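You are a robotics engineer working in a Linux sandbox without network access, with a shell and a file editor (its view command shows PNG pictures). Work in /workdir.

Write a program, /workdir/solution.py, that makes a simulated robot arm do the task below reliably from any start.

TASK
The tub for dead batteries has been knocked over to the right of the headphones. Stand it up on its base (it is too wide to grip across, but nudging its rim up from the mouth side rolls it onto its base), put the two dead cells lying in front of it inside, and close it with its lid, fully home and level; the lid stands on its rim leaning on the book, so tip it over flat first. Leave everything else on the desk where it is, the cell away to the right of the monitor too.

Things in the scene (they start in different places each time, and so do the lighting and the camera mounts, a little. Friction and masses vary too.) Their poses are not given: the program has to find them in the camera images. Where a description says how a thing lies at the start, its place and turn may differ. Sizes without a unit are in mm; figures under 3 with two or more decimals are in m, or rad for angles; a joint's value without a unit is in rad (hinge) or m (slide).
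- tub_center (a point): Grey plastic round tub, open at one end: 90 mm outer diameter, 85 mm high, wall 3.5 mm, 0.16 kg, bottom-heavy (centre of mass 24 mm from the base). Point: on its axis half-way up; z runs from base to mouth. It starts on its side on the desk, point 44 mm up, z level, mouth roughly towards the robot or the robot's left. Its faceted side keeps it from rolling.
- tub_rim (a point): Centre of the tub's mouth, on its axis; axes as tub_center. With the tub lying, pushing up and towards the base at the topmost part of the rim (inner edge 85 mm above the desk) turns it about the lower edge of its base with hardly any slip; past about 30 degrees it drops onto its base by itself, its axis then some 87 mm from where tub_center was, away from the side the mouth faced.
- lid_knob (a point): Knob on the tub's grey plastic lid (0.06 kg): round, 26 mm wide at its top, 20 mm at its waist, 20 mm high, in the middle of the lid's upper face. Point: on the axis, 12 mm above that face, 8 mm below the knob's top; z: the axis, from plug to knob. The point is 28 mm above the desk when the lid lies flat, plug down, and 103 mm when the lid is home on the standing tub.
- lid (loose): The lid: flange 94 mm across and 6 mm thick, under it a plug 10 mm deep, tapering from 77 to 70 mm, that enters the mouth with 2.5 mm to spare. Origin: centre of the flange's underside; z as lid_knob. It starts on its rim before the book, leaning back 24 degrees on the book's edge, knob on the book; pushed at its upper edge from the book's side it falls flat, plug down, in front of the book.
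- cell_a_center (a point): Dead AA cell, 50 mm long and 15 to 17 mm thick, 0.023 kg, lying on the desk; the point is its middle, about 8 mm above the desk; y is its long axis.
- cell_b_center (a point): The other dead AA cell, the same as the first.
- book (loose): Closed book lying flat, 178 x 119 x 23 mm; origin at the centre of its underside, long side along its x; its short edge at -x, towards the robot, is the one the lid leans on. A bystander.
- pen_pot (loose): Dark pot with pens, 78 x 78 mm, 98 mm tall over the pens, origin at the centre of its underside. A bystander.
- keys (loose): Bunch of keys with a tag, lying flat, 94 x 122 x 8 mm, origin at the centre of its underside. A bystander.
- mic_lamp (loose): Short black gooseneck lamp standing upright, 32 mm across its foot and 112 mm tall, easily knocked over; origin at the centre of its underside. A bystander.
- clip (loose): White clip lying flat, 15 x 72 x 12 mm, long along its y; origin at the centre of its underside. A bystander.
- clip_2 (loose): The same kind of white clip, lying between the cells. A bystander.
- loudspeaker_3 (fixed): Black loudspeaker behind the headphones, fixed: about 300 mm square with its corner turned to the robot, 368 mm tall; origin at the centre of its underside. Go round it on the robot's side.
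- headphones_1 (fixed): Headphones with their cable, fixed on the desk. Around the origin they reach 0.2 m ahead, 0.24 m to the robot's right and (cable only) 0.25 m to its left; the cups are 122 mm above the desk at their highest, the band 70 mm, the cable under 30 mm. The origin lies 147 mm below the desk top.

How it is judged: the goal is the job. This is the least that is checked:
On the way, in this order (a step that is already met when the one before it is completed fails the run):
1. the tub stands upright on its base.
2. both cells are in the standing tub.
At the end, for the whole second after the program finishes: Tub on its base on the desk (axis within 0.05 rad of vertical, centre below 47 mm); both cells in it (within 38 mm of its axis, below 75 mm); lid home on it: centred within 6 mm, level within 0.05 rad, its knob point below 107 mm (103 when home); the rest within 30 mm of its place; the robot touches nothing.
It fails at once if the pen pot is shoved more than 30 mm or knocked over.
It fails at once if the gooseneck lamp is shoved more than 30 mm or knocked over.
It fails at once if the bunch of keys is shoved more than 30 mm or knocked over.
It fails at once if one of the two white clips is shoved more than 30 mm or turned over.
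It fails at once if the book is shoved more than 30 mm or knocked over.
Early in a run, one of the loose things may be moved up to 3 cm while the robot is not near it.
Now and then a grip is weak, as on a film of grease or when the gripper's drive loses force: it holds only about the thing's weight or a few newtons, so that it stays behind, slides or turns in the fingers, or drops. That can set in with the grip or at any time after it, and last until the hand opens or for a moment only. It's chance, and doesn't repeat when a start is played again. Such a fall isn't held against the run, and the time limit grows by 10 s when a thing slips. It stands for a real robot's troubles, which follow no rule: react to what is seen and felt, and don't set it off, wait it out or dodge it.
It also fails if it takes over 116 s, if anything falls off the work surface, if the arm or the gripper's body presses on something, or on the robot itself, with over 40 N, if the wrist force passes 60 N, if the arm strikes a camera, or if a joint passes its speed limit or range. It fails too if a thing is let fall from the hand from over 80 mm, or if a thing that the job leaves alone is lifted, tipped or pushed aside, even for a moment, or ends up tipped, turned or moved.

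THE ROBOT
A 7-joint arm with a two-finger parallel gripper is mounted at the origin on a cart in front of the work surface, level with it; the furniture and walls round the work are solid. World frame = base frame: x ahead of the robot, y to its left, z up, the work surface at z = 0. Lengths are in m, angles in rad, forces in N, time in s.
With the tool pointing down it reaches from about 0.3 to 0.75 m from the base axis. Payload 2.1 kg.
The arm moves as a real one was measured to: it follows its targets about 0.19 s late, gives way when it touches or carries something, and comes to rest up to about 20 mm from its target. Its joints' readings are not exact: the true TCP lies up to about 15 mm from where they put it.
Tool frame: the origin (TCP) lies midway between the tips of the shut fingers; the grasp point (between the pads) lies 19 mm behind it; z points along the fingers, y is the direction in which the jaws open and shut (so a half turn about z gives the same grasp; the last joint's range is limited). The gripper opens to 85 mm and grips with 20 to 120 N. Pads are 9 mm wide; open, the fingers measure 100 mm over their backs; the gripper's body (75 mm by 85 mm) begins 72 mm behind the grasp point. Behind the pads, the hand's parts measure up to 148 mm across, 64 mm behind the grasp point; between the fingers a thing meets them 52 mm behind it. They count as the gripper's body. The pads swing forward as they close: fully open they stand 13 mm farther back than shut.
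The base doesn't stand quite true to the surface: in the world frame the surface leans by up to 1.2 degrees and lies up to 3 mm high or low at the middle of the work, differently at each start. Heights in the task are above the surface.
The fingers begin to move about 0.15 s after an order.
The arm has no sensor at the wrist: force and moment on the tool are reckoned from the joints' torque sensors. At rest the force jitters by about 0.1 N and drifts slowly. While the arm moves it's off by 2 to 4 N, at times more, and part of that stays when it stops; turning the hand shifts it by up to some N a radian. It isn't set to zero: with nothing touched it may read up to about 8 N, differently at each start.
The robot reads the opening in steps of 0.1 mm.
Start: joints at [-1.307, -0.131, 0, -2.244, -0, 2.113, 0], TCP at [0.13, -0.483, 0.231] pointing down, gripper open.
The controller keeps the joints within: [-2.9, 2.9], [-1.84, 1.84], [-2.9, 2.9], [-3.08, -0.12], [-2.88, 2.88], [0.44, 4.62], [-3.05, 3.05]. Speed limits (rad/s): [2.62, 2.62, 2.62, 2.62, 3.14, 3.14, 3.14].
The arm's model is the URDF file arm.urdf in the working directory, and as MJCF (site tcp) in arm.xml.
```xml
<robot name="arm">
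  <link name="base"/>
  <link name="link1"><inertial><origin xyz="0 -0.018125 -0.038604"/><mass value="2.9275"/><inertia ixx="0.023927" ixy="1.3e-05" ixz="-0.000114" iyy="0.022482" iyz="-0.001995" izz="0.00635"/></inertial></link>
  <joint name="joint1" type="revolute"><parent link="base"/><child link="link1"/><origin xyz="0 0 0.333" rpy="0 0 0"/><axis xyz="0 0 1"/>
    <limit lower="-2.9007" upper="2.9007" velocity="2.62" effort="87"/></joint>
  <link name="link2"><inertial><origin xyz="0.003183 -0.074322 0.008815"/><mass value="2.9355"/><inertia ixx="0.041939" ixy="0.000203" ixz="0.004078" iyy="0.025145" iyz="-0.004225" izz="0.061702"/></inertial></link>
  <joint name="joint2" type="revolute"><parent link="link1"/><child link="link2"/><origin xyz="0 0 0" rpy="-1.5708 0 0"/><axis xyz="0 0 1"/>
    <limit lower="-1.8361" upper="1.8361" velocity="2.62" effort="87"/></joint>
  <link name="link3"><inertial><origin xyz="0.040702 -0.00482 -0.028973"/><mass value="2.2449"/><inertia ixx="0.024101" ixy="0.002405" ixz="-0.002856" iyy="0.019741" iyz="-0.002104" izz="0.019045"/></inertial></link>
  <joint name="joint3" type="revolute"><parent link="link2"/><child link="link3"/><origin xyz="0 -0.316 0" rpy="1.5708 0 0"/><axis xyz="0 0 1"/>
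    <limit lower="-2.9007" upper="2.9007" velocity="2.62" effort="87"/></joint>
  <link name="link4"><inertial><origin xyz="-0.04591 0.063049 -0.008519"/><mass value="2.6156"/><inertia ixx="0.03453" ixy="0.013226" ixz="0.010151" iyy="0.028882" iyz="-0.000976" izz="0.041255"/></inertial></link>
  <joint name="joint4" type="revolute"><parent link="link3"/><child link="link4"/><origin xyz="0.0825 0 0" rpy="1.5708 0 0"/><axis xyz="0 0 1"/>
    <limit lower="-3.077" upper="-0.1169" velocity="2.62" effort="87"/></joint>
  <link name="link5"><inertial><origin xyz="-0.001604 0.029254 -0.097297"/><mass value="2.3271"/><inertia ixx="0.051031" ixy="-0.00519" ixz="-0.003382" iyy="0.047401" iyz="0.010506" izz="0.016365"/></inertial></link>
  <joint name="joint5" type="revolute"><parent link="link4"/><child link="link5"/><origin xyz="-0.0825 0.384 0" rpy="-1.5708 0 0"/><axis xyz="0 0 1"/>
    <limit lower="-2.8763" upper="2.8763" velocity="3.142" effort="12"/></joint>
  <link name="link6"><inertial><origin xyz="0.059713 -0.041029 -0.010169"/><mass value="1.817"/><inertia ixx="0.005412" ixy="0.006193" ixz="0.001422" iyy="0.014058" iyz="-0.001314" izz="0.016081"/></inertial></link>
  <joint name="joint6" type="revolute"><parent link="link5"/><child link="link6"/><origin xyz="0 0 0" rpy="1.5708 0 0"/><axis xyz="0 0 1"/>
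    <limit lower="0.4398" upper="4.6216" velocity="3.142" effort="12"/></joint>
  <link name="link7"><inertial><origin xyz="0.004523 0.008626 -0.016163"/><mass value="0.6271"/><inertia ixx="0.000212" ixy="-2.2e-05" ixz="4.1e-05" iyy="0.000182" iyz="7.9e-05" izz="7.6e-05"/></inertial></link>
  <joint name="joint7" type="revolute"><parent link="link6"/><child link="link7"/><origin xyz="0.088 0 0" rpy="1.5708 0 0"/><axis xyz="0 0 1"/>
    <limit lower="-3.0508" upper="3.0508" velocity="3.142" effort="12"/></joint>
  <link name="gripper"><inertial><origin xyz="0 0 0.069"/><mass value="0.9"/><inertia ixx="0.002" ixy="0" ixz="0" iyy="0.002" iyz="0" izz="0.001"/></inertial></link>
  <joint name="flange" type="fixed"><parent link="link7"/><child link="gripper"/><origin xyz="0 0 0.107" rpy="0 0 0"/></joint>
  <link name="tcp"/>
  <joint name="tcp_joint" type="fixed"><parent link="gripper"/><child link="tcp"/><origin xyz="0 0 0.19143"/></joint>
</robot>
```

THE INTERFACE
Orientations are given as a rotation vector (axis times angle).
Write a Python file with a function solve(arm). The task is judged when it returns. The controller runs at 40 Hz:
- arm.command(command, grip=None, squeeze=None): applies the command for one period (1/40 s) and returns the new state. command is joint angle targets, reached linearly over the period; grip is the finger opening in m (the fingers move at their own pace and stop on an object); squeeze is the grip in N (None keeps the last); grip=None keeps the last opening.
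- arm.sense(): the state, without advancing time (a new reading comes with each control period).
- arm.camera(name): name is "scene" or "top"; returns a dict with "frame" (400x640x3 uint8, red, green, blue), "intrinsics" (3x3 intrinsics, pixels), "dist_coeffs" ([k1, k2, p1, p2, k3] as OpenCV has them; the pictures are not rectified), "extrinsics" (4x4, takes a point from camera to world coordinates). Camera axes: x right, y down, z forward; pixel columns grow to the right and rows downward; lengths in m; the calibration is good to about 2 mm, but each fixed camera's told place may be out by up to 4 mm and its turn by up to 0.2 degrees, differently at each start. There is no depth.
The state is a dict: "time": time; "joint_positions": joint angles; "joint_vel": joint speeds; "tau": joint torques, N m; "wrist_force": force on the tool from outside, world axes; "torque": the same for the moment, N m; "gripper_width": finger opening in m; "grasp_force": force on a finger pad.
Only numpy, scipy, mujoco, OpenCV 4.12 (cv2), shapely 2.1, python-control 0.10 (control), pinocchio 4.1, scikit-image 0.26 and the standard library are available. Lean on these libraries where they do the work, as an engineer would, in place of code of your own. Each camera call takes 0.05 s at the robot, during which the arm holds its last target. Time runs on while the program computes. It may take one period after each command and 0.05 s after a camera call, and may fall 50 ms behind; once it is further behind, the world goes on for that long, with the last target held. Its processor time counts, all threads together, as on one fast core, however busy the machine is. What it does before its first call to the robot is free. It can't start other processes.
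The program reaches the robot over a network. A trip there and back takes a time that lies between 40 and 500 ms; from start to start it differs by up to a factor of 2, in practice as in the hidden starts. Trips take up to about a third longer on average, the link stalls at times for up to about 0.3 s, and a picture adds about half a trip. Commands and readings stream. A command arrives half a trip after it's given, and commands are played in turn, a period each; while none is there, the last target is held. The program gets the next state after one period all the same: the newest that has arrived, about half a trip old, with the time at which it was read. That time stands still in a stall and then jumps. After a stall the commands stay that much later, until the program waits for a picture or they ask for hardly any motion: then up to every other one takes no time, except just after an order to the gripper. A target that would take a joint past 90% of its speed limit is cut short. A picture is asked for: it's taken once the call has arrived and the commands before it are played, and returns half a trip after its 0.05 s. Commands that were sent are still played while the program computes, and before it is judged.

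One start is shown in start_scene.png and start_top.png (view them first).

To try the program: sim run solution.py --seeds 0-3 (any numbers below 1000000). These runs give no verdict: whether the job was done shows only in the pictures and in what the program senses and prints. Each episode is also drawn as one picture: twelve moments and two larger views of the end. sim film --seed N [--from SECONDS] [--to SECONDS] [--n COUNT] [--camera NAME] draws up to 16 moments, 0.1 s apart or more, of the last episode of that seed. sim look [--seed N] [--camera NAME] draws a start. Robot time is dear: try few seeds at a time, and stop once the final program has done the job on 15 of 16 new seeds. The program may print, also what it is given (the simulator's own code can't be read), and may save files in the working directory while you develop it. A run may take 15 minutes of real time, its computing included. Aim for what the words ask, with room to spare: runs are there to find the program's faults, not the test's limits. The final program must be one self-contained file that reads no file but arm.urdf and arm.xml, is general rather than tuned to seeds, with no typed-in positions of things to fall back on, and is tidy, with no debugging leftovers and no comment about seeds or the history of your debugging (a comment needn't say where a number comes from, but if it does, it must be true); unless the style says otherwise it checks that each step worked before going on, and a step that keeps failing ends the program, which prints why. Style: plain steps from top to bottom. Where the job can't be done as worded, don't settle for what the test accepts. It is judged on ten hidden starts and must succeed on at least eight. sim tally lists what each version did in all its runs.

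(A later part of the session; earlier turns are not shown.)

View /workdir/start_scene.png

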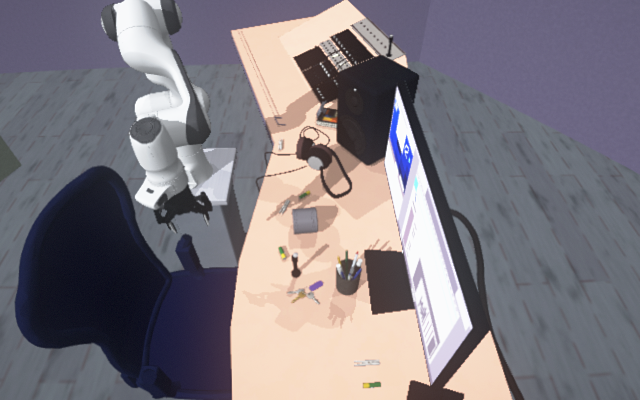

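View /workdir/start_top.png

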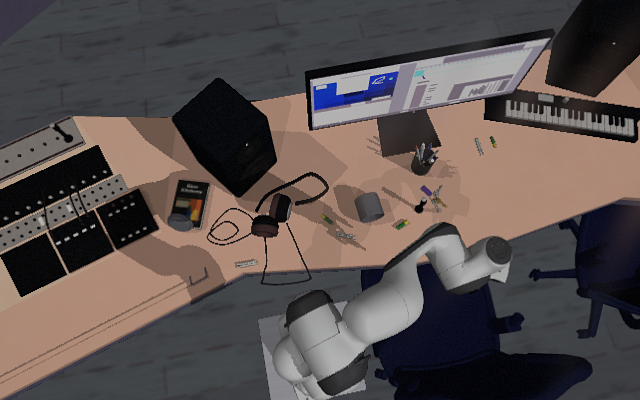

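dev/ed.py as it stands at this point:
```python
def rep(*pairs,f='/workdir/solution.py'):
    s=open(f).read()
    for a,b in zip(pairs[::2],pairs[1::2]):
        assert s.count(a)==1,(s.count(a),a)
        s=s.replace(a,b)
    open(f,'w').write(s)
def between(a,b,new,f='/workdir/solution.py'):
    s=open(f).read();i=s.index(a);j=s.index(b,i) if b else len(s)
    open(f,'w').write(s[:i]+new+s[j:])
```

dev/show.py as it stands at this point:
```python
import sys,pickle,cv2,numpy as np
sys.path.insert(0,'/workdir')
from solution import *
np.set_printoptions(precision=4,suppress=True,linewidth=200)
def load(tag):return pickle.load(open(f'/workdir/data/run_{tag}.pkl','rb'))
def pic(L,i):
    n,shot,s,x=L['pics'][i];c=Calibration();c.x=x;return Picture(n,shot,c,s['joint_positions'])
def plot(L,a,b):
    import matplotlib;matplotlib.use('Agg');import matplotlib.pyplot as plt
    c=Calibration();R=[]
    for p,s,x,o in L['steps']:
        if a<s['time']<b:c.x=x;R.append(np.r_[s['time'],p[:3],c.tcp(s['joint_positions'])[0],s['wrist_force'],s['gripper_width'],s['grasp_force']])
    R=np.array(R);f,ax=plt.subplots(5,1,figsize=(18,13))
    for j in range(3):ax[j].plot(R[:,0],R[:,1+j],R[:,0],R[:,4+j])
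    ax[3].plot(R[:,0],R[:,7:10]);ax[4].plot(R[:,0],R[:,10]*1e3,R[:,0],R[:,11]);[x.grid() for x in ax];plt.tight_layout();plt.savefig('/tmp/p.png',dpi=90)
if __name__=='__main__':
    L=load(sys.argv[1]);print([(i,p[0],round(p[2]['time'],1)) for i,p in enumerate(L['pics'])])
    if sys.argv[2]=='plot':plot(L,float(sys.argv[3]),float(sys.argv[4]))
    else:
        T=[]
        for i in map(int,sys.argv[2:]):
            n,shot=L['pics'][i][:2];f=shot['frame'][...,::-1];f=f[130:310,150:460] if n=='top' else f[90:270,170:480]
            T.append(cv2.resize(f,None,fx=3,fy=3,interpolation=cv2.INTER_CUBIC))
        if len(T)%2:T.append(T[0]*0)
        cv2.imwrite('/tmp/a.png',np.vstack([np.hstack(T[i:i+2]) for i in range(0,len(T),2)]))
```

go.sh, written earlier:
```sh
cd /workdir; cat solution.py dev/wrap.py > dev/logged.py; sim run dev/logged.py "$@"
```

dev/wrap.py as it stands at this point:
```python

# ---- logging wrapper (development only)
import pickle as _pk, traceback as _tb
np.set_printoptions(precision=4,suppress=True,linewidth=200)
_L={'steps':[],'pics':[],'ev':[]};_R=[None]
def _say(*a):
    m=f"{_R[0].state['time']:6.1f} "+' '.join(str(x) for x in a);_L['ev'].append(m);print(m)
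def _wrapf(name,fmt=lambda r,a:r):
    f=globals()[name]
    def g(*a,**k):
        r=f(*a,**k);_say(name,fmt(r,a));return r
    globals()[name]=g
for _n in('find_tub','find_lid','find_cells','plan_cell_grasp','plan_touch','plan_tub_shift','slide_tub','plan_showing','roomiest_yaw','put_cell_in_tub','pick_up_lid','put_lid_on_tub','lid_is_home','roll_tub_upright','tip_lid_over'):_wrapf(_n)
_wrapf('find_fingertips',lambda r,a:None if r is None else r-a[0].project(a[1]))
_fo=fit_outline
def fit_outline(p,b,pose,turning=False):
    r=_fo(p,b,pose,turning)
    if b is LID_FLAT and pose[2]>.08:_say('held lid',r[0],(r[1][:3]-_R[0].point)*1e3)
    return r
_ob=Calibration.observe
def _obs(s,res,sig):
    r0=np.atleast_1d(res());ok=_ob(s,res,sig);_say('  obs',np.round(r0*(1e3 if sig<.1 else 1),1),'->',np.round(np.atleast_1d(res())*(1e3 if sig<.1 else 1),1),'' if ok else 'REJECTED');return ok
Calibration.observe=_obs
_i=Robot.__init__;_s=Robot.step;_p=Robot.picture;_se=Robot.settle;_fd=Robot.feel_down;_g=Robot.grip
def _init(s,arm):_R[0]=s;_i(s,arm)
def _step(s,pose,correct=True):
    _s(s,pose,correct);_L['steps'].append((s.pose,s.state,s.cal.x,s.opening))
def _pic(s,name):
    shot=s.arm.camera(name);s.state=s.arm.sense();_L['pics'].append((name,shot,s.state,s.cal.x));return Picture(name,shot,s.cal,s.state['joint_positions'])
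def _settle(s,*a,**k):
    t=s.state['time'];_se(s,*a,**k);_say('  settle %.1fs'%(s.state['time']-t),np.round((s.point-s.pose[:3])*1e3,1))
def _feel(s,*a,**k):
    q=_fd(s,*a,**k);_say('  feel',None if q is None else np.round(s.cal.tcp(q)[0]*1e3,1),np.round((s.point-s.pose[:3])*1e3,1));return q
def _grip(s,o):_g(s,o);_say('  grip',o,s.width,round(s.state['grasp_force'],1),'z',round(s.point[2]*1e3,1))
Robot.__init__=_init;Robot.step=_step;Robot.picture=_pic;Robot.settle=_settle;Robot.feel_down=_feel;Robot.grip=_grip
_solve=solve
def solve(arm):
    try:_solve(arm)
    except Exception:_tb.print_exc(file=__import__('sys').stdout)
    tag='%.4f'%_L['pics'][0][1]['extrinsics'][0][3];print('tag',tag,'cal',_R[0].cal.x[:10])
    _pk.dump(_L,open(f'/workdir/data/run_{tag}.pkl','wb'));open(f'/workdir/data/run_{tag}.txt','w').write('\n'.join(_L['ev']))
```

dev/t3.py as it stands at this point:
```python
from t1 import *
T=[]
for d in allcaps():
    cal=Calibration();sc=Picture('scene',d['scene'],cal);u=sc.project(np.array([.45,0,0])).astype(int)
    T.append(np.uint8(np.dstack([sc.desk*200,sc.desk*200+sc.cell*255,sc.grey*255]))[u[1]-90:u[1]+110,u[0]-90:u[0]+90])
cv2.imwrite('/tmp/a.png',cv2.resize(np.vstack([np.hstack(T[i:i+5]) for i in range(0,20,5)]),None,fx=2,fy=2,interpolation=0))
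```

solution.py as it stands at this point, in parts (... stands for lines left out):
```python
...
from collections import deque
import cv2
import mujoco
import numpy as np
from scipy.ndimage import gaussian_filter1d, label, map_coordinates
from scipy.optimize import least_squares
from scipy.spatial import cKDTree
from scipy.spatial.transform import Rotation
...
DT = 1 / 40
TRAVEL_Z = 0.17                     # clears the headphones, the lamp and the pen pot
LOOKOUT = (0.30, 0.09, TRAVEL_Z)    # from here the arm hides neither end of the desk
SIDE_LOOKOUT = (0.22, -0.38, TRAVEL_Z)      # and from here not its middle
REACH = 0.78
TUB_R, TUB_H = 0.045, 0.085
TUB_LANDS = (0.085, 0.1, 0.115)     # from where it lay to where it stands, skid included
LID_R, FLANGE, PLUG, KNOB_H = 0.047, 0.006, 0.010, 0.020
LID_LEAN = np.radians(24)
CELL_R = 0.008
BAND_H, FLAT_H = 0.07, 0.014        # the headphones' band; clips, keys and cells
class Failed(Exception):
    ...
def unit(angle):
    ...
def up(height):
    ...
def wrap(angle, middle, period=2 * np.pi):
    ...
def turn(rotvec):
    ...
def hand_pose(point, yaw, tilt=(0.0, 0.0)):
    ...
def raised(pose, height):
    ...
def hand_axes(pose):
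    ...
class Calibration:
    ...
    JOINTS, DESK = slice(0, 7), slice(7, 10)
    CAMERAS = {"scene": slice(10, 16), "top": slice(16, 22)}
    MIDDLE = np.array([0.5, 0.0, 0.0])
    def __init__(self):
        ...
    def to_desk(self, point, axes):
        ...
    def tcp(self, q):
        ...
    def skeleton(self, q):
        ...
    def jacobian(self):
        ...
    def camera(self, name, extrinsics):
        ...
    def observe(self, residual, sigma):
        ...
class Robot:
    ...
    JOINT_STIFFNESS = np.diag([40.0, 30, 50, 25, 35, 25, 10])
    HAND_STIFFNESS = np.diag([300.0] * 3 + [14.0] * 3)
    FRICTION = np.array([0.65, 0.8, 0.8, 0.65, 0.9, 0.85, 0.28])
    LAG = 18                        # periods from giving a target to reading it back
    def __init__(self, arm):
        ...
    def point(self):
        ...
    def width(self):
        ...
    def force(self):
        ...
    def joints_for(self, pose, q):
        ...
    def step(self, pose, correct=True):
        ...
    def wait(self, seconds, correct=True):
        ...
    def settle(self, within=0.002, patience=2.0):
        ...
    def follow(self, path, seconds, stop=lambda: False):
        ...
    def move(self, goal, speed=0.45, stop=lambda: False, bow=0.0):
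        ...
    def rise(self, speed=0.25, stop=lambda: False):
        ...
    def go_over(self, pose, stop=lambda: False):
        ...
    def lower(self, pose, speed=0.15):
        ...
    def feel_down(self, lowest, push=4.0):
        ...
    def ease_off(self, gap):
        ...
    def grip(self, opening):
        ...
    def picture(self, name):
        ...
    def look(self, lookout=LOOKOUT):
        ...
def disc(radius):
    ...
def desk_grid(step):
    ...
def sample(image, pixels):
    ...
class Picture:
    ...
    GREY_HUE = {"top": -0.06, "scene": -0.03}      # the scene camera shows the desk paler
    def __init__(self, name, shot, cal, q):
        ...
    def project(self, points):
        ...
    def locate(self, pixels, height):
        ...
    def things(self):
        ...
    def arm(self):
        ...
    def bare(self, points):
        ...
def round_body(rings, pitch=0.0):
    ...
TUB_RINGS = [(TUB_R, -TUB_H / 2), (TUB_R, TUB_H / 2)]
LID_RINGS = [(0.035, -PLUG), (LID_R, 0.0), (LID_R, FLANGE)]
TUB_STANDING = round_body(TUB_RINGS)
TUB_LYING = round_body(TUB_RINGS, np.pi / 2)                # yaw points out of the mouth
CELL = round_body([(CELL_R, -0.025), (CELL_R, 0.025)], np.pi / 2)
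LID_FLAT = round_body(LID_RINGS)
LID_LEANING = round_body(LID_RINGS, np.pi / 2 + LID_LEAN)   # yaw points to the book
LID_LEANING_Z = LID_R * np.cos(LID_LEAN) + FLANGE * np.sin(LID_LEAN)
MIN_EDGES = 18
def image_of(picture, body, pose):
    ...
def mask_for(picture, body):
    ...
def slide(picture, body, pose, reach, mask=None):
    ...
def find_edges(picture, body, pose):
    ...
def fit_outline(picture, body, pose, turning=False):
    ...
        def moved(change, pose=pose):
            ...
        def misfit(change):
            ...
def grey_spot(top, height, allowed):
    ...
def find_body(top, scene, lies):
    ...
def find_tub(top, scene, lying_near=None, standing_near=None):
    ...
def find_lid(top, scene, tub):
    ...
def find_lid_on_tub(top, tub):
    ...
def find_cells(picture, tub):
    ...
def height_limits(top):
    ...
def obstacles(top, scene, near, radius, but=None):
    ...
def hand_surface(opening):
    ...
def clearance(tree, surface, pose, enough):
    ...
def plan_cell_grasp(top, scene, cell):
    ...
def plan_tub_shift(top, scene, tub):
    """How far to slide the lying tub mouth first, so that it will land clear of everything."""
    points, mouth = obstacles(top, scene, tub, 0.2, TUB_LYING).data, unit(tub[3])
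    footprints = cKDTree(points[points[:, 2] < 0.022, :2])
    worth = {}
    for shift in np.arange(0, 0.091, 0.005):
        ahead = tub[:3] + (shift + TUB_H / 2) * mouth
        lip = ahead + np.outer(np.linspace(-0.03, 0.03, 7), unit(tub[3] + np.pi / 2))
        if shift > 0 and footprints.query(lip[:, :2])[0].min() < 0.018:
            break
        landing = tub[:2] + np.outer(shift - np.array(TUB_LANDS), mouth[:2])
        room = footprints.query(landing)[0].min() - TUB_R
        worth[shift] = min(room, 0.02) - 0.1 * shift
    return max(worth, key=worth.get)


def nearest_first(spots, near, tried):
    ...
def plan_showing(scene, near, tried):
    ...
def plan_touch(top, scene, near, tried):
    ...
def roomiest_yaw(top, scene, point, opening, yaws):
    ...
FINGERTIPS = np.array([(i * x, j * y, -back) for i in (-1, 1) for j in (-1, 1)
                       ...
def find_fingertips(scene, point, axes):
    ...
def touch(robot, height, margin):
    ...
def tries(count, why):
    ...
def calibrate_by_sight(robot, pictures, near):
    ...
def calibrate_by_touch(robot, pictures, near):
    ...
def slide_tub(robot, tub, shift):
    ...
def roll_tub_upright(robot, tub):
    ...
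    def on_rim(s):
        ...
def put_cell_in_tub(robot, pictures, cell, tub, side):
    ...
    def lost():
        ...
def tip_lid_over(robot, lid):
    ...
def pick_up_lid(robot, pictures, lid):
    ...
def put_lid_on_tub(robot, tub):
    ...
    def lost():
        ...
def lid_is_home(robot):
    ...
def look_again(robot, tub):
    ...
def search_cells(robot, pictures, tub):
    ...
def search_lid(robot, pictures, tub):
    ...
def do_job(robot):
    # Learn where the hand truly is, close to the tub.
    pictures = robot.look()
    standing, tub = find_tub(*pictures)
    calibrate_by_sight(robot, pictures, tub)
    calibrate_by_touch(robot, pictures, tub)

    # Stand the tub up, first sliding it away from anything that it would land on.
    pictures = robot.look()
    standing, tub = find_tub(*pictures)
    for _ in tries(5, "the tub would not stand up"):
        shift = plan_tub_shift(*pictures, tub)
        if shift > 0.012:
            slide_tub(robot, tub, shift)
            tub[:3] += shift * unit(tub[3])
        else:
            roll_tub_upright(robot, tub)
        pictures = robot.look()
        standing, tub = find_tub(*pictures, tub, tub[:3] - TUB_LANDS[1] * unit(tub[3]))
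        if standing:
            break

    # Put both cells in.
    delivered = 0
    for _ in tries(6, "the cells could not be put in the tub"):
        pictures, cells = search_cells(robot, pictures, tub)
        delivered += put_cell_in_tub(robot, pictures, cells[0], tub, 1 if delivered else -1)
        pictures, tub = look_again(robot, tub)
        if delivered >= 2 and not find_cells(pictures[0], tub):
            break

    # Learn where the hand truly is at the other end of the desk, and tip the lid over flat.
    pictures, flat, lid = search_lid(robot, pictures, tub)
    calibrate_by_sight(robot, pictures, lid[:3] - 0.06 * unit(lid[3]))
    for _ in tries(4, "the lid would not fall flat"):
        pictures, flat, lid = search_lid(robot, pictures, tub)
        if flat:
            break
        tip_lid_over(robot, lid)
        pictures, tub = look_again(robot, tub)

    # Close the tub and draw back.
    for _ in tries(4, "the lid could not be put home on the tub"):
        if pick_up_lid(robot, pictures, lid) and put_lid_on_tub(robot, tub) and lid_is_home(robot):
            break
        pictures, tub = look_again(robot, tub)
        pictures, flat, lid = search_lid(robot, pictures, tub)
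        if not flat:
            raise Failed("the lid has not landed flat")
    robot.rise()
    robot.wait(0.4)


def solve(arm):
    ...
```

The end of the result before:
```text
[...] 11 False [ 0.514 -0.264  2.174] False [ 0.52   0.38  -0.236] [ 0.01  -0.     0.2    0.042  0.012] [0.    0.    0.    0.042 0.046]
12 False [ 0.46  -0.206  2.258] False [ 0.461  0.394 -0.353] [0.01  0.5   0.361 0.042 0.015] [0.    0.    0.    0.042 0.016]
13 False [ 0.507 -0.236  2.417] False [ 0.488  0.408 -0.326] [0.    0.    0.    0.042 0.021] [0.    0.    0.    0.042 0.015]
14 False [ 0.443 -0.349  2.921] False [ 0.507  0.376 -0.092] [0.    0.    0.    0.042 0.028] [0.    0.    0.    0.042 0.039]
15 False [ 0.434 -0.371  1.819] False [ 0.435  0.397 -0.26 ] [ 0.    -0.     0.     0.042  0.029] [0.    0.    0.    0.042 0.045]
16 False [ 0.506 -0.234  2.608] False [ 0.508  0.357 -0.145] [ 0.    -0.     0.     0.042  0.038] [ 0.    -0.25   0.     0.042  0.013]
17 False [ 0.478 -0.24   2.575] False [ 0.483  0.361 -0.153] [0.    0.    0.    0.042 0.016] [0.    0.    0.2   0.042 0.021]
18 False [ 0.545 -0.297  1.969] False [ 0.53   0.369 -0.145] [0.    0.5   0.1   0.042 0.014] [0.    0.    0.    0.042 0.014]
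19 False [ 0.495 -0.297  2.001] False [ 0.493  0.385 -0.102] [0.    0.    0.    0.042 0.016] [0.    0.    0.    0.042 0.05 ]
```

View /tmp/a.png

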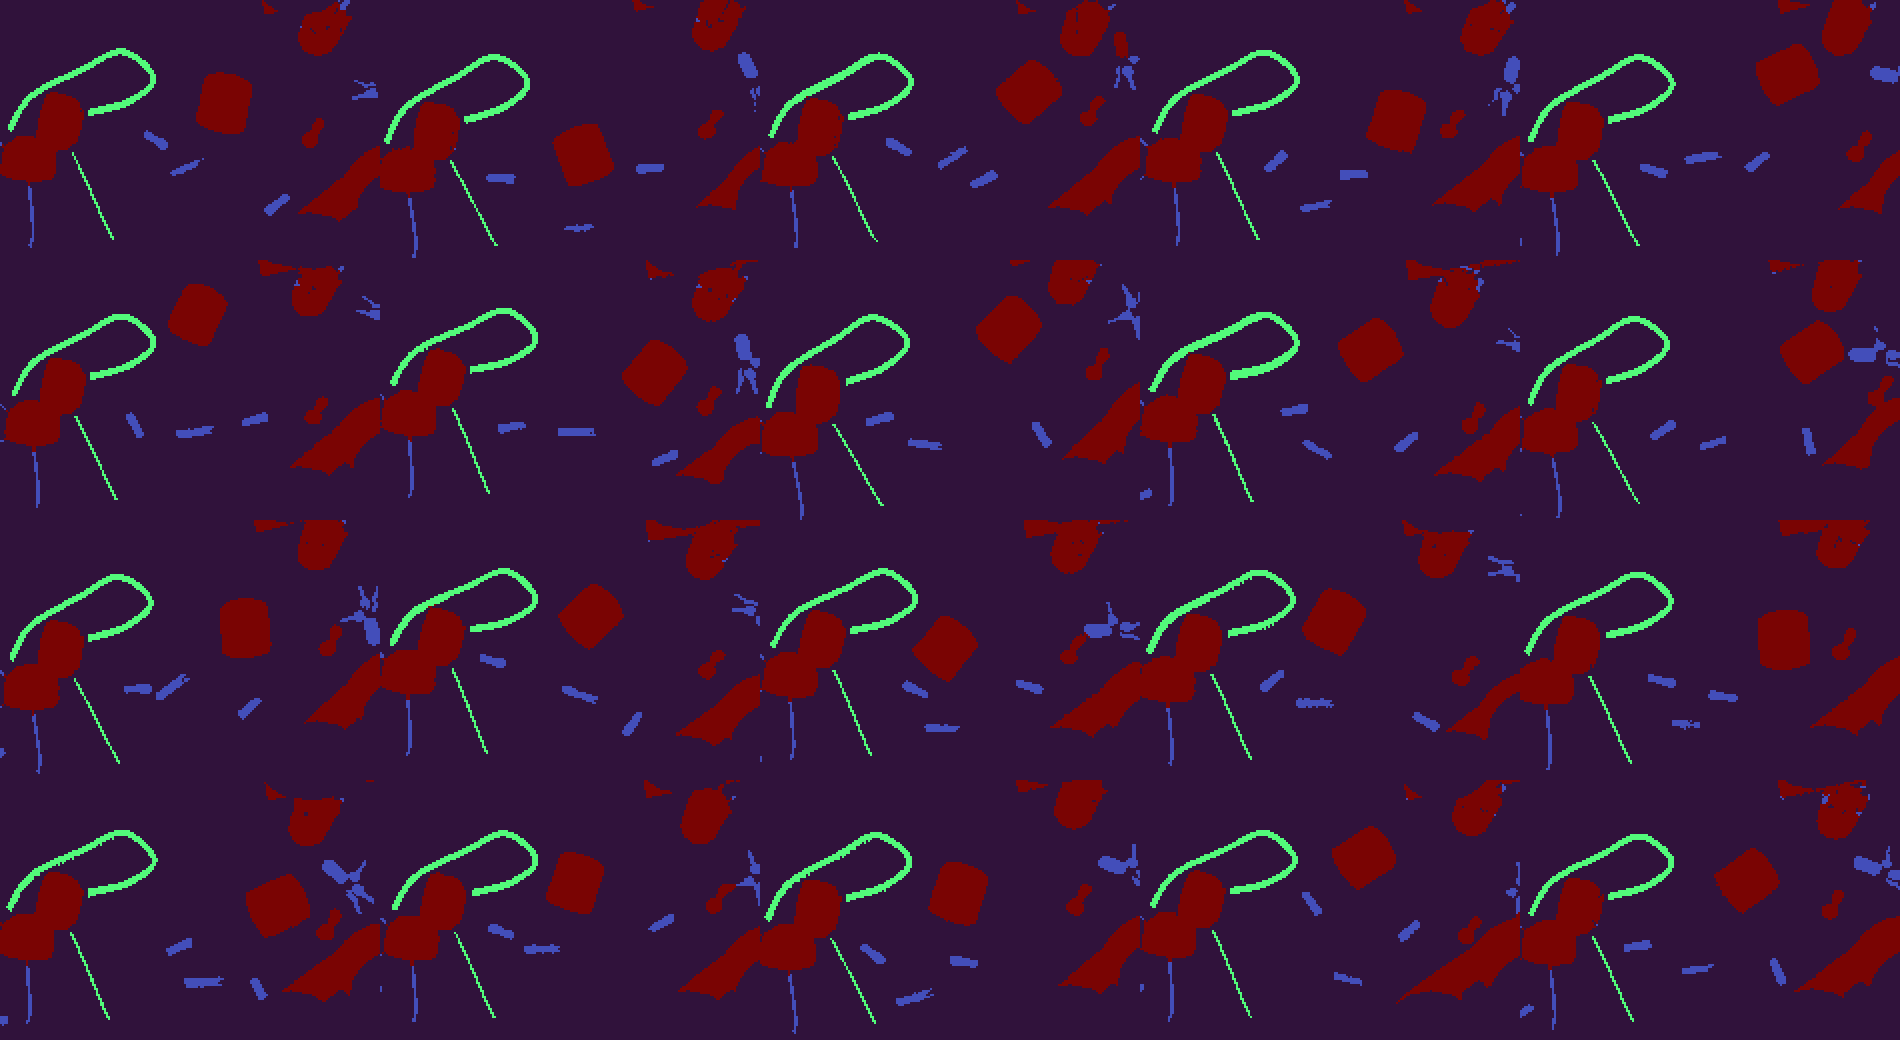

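```bash
cd /workdir/dev; python - <<'E'
from ed import *
rep('''        worth[shift] = min(room, 0.02) - 0.1 * shift
''','''        if shift == 0 and room > 0.009:
            return 0.0
        worth[shift] = min(room, 0.02) - 0.1 * shift
''','if shift > 0.012:','if shift > 0.007:')
rep("    tag='%.4f'","    _say('END');_R[0].look()\n    tag='%.4f'","""print('tag',tag,'cal',_R[0].cal.x[:10])""","""print('tag',tag,'cal',_R[0].cal.x[:10])""",f='wrap.py')
E
cat > diff.py <<'E'
from show import *
T=[]
for tag in sys.argv[1:]:
    L=load(tag);I=[i for i,p in enumerate(L['pics']) if p[0]=='top'];a,b=I[1],I[-1];u=pic(L,a).project(np.array([.48,-.08,0])).astype(int)
    w=np.s_[u[1]-65:u[1]+60,u[0]-160:u[0]+165];A,B=L['pics'][a][1]['frame'][w],L['pics'][b][1]['frame'][w]
    t=cv2.resize(np.hstack([B[...,::-1],np.uint8(np.clip(128+2*(B*1.-A),0,255))]),None,fx=2.9,fy=2.9,interpolation=cv2.INTER_CUBIC);cv2.putText(t,tag,(5,20),0,.7,(255,255,255));T.append(t)
cv2.imwrite('/tmp/a.png',np.vstack(T))
E
sh go.sh --seeds 2,4,9 > /tmp/o.txt || sh go.sh --seeds 2-4 >/tmp/o.txt; grep -v "find_tub (True\|roomiest" /tmp/o.txt; python diff.py $(grep -o "tag [-0-9.]*" /tmp/o.txt | cut -c5-)
```

View /tmp/a.png

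```text
seed 2: ran (91.49 s, 0.72 s of it while the program computed)
  peaks (forces smoothed over 0.04 s; joint_speed as a share of its limit): {'wrist_N': 17.7, 'joint_speed': 0.79}
  printed:
       2.6   obs [ 4.1 -0.2] -> [0.2 0. ] 
       2.6 find_tub (False, array([ 0.4901, -0.3758,  0.044 ,  2.0437]))
       2.6 plan_showing [ 0.49   -0.365   0.17   -1.5708  0.      0.    ]
       5.0 find_fingertips [ 1.5 -3.5]
       5.0   obs [-1.5  3.5] -> [-0.   0.1] 
       5.0 plan_touch [ 0.58  -0.335  0.    -2.8    0.     0.   ]
       8.8   feel [ 577.4 -330.6    1.5] [-2.6  4.4 17.8]
       8.8   obs [1.5] -> [0.1] 
      12.2   obs [0.2 0.3] -> [0.1 0.1] 
      12.2 find_tub (False, array([ 0.4905, -0.3791,  0.044 ,  2.0434]))
      12.2 plan_tub_shift 0.065
      14.4   settle 0.6s [-0.8 -2.7  0.3]
      17.3 slide_tub None
      20.4   obs [ 0.2 -0.3] -> [ 0.1 -0.2] 
      20.4 find_tub (False, array([ 0.4613, -0.3244,  0.044 ,  2.0412]))
      20.4 plan_tub_shift 0.0
      26.4 roll_tub_upright None
      29.1   obs [0.  0.1] -> [0.  0.1] 
      29.1 find_cells [array([ 0.4601, -0.1228,  0.008 , -2.361 ]), array([ 0.3684, -0.2313,  0.008 ,  1.7803])]
      29.1 plan_cell_grasp (array([ 0.4601, -0.1228,  0.003 , -2.361 ,  0.    , -0.    ]), 0.042)
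      32.8   settle 1.3s [-2.9  0.7 -4.3]
      34.3   feel [ 460.6 -121.8   -0.7] [ 0.5  1.  18.5]
      34.3   obs [0.3] -> [0.1] 
      35.9   grip 0.0 0.0132 49.8 z 1.9
      39.1   settle 0.6s [ 2.7  0.7 -5.6]
      40.9   grip 0.0232 0.02316 0.0 z 38.6
      40.9 put_cell_in_tub True
      44.2   obs [-0.1 -0. ] -> [-0. -0.] 
      44.2 find_cells [array([ 0.3683, -0.2316,  0.008 ,  1.7925])]
      44.2 plan_cell_grasp (array([ 0.3683, -0.2316,  0.003 , -1.3491, -0.    ,  0.    ]), 0.042)
      47.6   settle 0.7s [-2.7 -1.  -2.9]
      49.0   feel [ 368.3 -232.    -2.5] [ 0.  -0.4 14.5]
      49.0   obs [-1.5] -> [-0.5] 
      50.2   grip 0.0 0.0132 49.7 z 2.2
      53.1   settle 0.5s [ 0.5  0.6 -2.2]
      54.8   grip 0.0232 0.02316 0.0 z 42.7
      54.8 put_cell_in_tub True
      58.0   obs [-0.1  0.1] -> [-0.1  0.1] 
      58.0 find_cells []
      58.0 find_lid (False, array([ 0.545 ,  0.3821,  0.0454, -0.1946]))
      58.0 plan_showing [ 0.445   0.355   0.17   -1.5708  0.      0.    ]
      60.0 find_fingertips [-0.5  0. ]
      60.0   obs [0.5 0. ] -> [0.1 0. ] 
      60.0 find_lid (False, array([ 0.5457,  0.3832,  0.0454, -0.2028]))
      62.8   settle 0.4s [ 0.1 -1.4  0. ]
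      65.0 tip_lid_over None
      67.6   obs [-0.   0.2] -> [-0.   0.2] 
      67.6   obs [ 1.8 -3.9] -> [ 0.3 -0.1] 
      67.6 find_lid (True, array([0.4697, 0.4008, 0.01  , 0.    ]))
      71.3   settle 1.2s [-1.8  0.4  1. ]
      72.8   feel [469.6 400.3  16.3] [-0.2 -0.5 19.3]
      74.0   grip 0.0 0.02148 68.6 z 20.6
      74.0 pick_up_lid True
      78.0 held lid 53 [ 3.5326  0.2585 -7.    ]
      81.3   settle 2.5s [ 1.4 -1.1  0.4]
      82.6   feel [ 514.2 -415.3   92.8] [-0.9  1.1 20.3]
      83.7   grip 0.046 0.04596 0.0 z 95.2
      83.7 put_lid_on_tub True
      85.2   grip 0.0 0.0 0.0 z 140.9
      86.6   feel [ 513.4 -414.9  111. ] [-1.7  1.4 19.5]
      86.6 lid_is_home True
    Done: the tub stands, with both cells in it and the lid home.
      87.7 END
    tag -0.0310 cal [ 0.0074 -0.002   0.0076  0.0006  0.0023 -0.0006 -0.     -0.01    0.0049 -0.    ]
seed 4: ran (39.46 s, 0.53 s of it while the program computed)
  peaks (forces smoothed over 0.04 s; joint_speed as a share of its limit): {'wrist_N': 11.07, 'joint_speed': 0.79}
  printed:
       2.8   obs [-1.8 -1.8] -> [-0.1 -0.1] 
       2.8 find_tub (False, array([ 0.5187, -0.3786,  0.044 ,  1.7609]))
       2.8 plan_showing [ 0.52   -0.365   0.17   -1.5708  0.      0.    ]
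       5.5 find_fingertips [-0.75 -2.75]
       5.5   obs [0.8 2.8] -> [0.1 0.1] 
       5.5 plan_touch [ 0.595 -0.305  0.    -2.2    0.     0.   ]
       8.7   feel [ 595.1 -306.     5. ] [ 0.1 -1.  16.7]
       8.7   obs [5.] -> [0.2] 
      12.1   obs [0.  0.1] -> [0.  0.1] 
      12.1 find_tub (False, array([ 0.5125, -0.3668,  0.044 ,  1.7664]))
      12.1 plan_tub_shift 0.065
      14.8   settle 1.0s [-1.9 -9.2 -1. ]
      17.7 slide_tub None
      20.8   obs [0.4 0.3] -> [0.3 0.2] 
      20.8 find_tub (False, array([ 0.4997, -0.3076,  0.044 ,  1.7675]))
      20.8 plan_tub_shift 0.0
      22.6 roll_tub_upright None
      24.7   obs [0.3 0.2] -> [0.2 0.2] 
      24.7 find_tub (False, array([ 0.4996, -0.3076,  0.044 ,  1.7673]))
      24.7 plan_tub_shift 0.0
      26.4 roll_tub_upright None
      28.6   obs [0.2 0. ] -> [0.1 0. ] 
      28.6 find_tub (False, array([ 0.4996, -0.3076,  0.044 ,  1.7673]))
      28.6 plan_tub_shift 0.0
      30.4 roll_tub_upright None
      32.5   obs [0.1 0.2] -> [0.1 0.2] 
      32.5 find_tub (False, array([ 0.4996, -0.3076,  0.044 ,  1.7663]))
      32.5 plan_tub_shift 0.0
      34.5 roll_tub_upright None
      36.7   obs [0.2 0. ] -> [0.1 0. ] 
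      36.7 find_tub (False, array([ 0.4996, -0.3076,  0.044 ,  1.7664]))
    Stopped: the tub would not stand up.
      36.7 END
    tag 0.0113 cal [ 0.0047 -0.0011  0.0048 -0.0047  0.0015 -0.005   0.     -0.0014  0.0016  0.0001]
seed 9: ran (82.62 s, 0.68 s of it while the program computed)
  peaks (forces smoothed over 0.04 s; joint_speed as a share of its limit): {'wrist_N': 17.24, 'joint_speed': 0.8}
  printed:
       2.8   obs [ 20.2 -25.6] -> [ 20.2 -25.6] REJECTED
       2.8 find_tub (False, array([ 0.5185, -0.2663,  0.044 ,  2.1721]))
       2.8 plan_showing [ 0.43   -0.26    0.17   -1.5708  0.      0.    ]
       5.0 find_fingertips [ 0.5 -3.5]
       5.0   obs [-0.5  3.5] -> [0.  0.1] 
       5.0 plan_touch [ 0.535 -0.38   0.    -1.6    0.     0.   ]
       8.3   feel [ 532.5 -378.2    2.8] [-2.5  1.8 19. ]
       8.3   obs [2.8] -> [0.1] 
      11.9   obs [5.9 3.9] -> [0.3 0.2] 
      11.9 find_tub (False, array([ 0.5011, -0.2488,  0.044 ,  2.1726]))
      11.9 plan_tub_shift 0.0
      18.0 roll_tub_upright None
      20.9   obs [0.1 0.1] -> [0. 0.] 
      20.9 find_cells [array([ 0.4708, -0.079 ,  0.008 ,  1.0765]), array([ 0.3099, -0.3071,  0.008 ,  2.3319])]
      20.9 plan_cell_grasp (array([ 0.466 , -0.0878,  0.003 , -2.0651, -0.0949, -0.1761]), 0.042)
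      23.8   settle 0.5s [-2.1 -1.  -3.8]
      25.1   feel [464.9 -89.1   2.5] [-1.2 -1.3 15.8]
      25.1   obs [-1.6] -> [-0.4] 
      26.5   grip 0.0 0.012960000000000001 49.0 z 5.8
      29.9   settle 1.0s [-1.6 -5.2 -3.2]
      31.7   grip 0.02296 0.02292 0.0 z 41.7
      31.7 put_cell_in_tub True
      35.0   obs [0.3 0.2] -> [0.2 0.1] 
      35.0 find_cells [array([ 0.3101, -0.3072,  0.008 ,  2.3222])]
      35.0 plan_cell_grasp (array([ 0.3101, -0.3072,  0.003 , -0.8194, -0.    ,  0.    ]), 0.042)
      39.0   settle 0.9s [ 1.4  2.6 -2.1]
      40.3   feel [ 310.5 -308.2    1.6] [ 0.4 -0.9 16.3]
      40.3   obs [2.6] -> [0.4] 
      41.8   grip 0.0 0.0132 49.8 z 2.2
      44.9   settle 0.6s [ 0.8  0.3 -3.2]
      46.7   grip 0.02608 0.02604 0.0 z 41.0
      46.7 put_cell_in_tub True
      50.0   obs [0.4 0.1] -> [0.3 0.1] 
      50.0 find_cells []
      50.0 find_lid (False, array([ 0.5212,  0.3754,  0.0454, -0.2304]))
      50.0 plan_showing [ 0.445   0.37    0.17   -1.5708  0.      0.    ]
      52.1 find_fingertips [-0.5  -0.25]
      52.1   obs [0.5 0.2] -> [0.1 0.1] 
      52.1 find_lid (False, array([ 0.5224,  0.3756,  0.0454, -0.2247]))
      54.9   settle 0.4s [ 1.7 -1.7 -3.2]
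      57.1 tip_lid_over None
      60.1   obs [0.3 0. ] -> [0.2 0. ] 
      60.1   obs [-0.5 -1.8] -> [-0.2 -0.2] 
      60.1 find_lid (True, array([0.4505, 0.3904, 0.01  , 0.    ]))
      63.7   settle 1.0s [-1.2  1.5 -2.3]
      65.2   feel [451.3 390.5  15.4] [ 0.8  0.1 19.9]
      66.6   grip 0.0 0.02172 68.6 z 18.7
      66.6 pick_up_lid True
      70.7 held lid 48 [-2.7605 -0.0058 -7.    ]
      72.0   settle 0.5s [-0.6  1.3 -3.6]
      73.4   feel [ 572.7 -331.7   92.7] [ 1.1 -0.  22.4]
      74.6   grip 0.046 0.04596 0.0 z 93.5
      74.6 put_lid_on_tub True
      76.2   grip 0.0 0.0 0.0 z 138.3
      77.6   feel [ 571.5 -331.8  111.2] [-0.1 -0.1 19. ]
      77.6 lid_is_home True
    Done: the tub stands, with both cells in it and the lid home.
      78.6 END
    tag -0.0154 cal [ 0.0075 -0.0044  0.0078  0.0022  0.0026  0.0002 -0.      0.0093 -0.007   0.0001]
seed 2 drawn, picture: /workdir/pics/film_30_2.png
seed 4 drawn, picture: /workdir/pics/film_30_4.png
seed 9 drawn, picture: /workdir/pics/film_30_9.png
3 run
```

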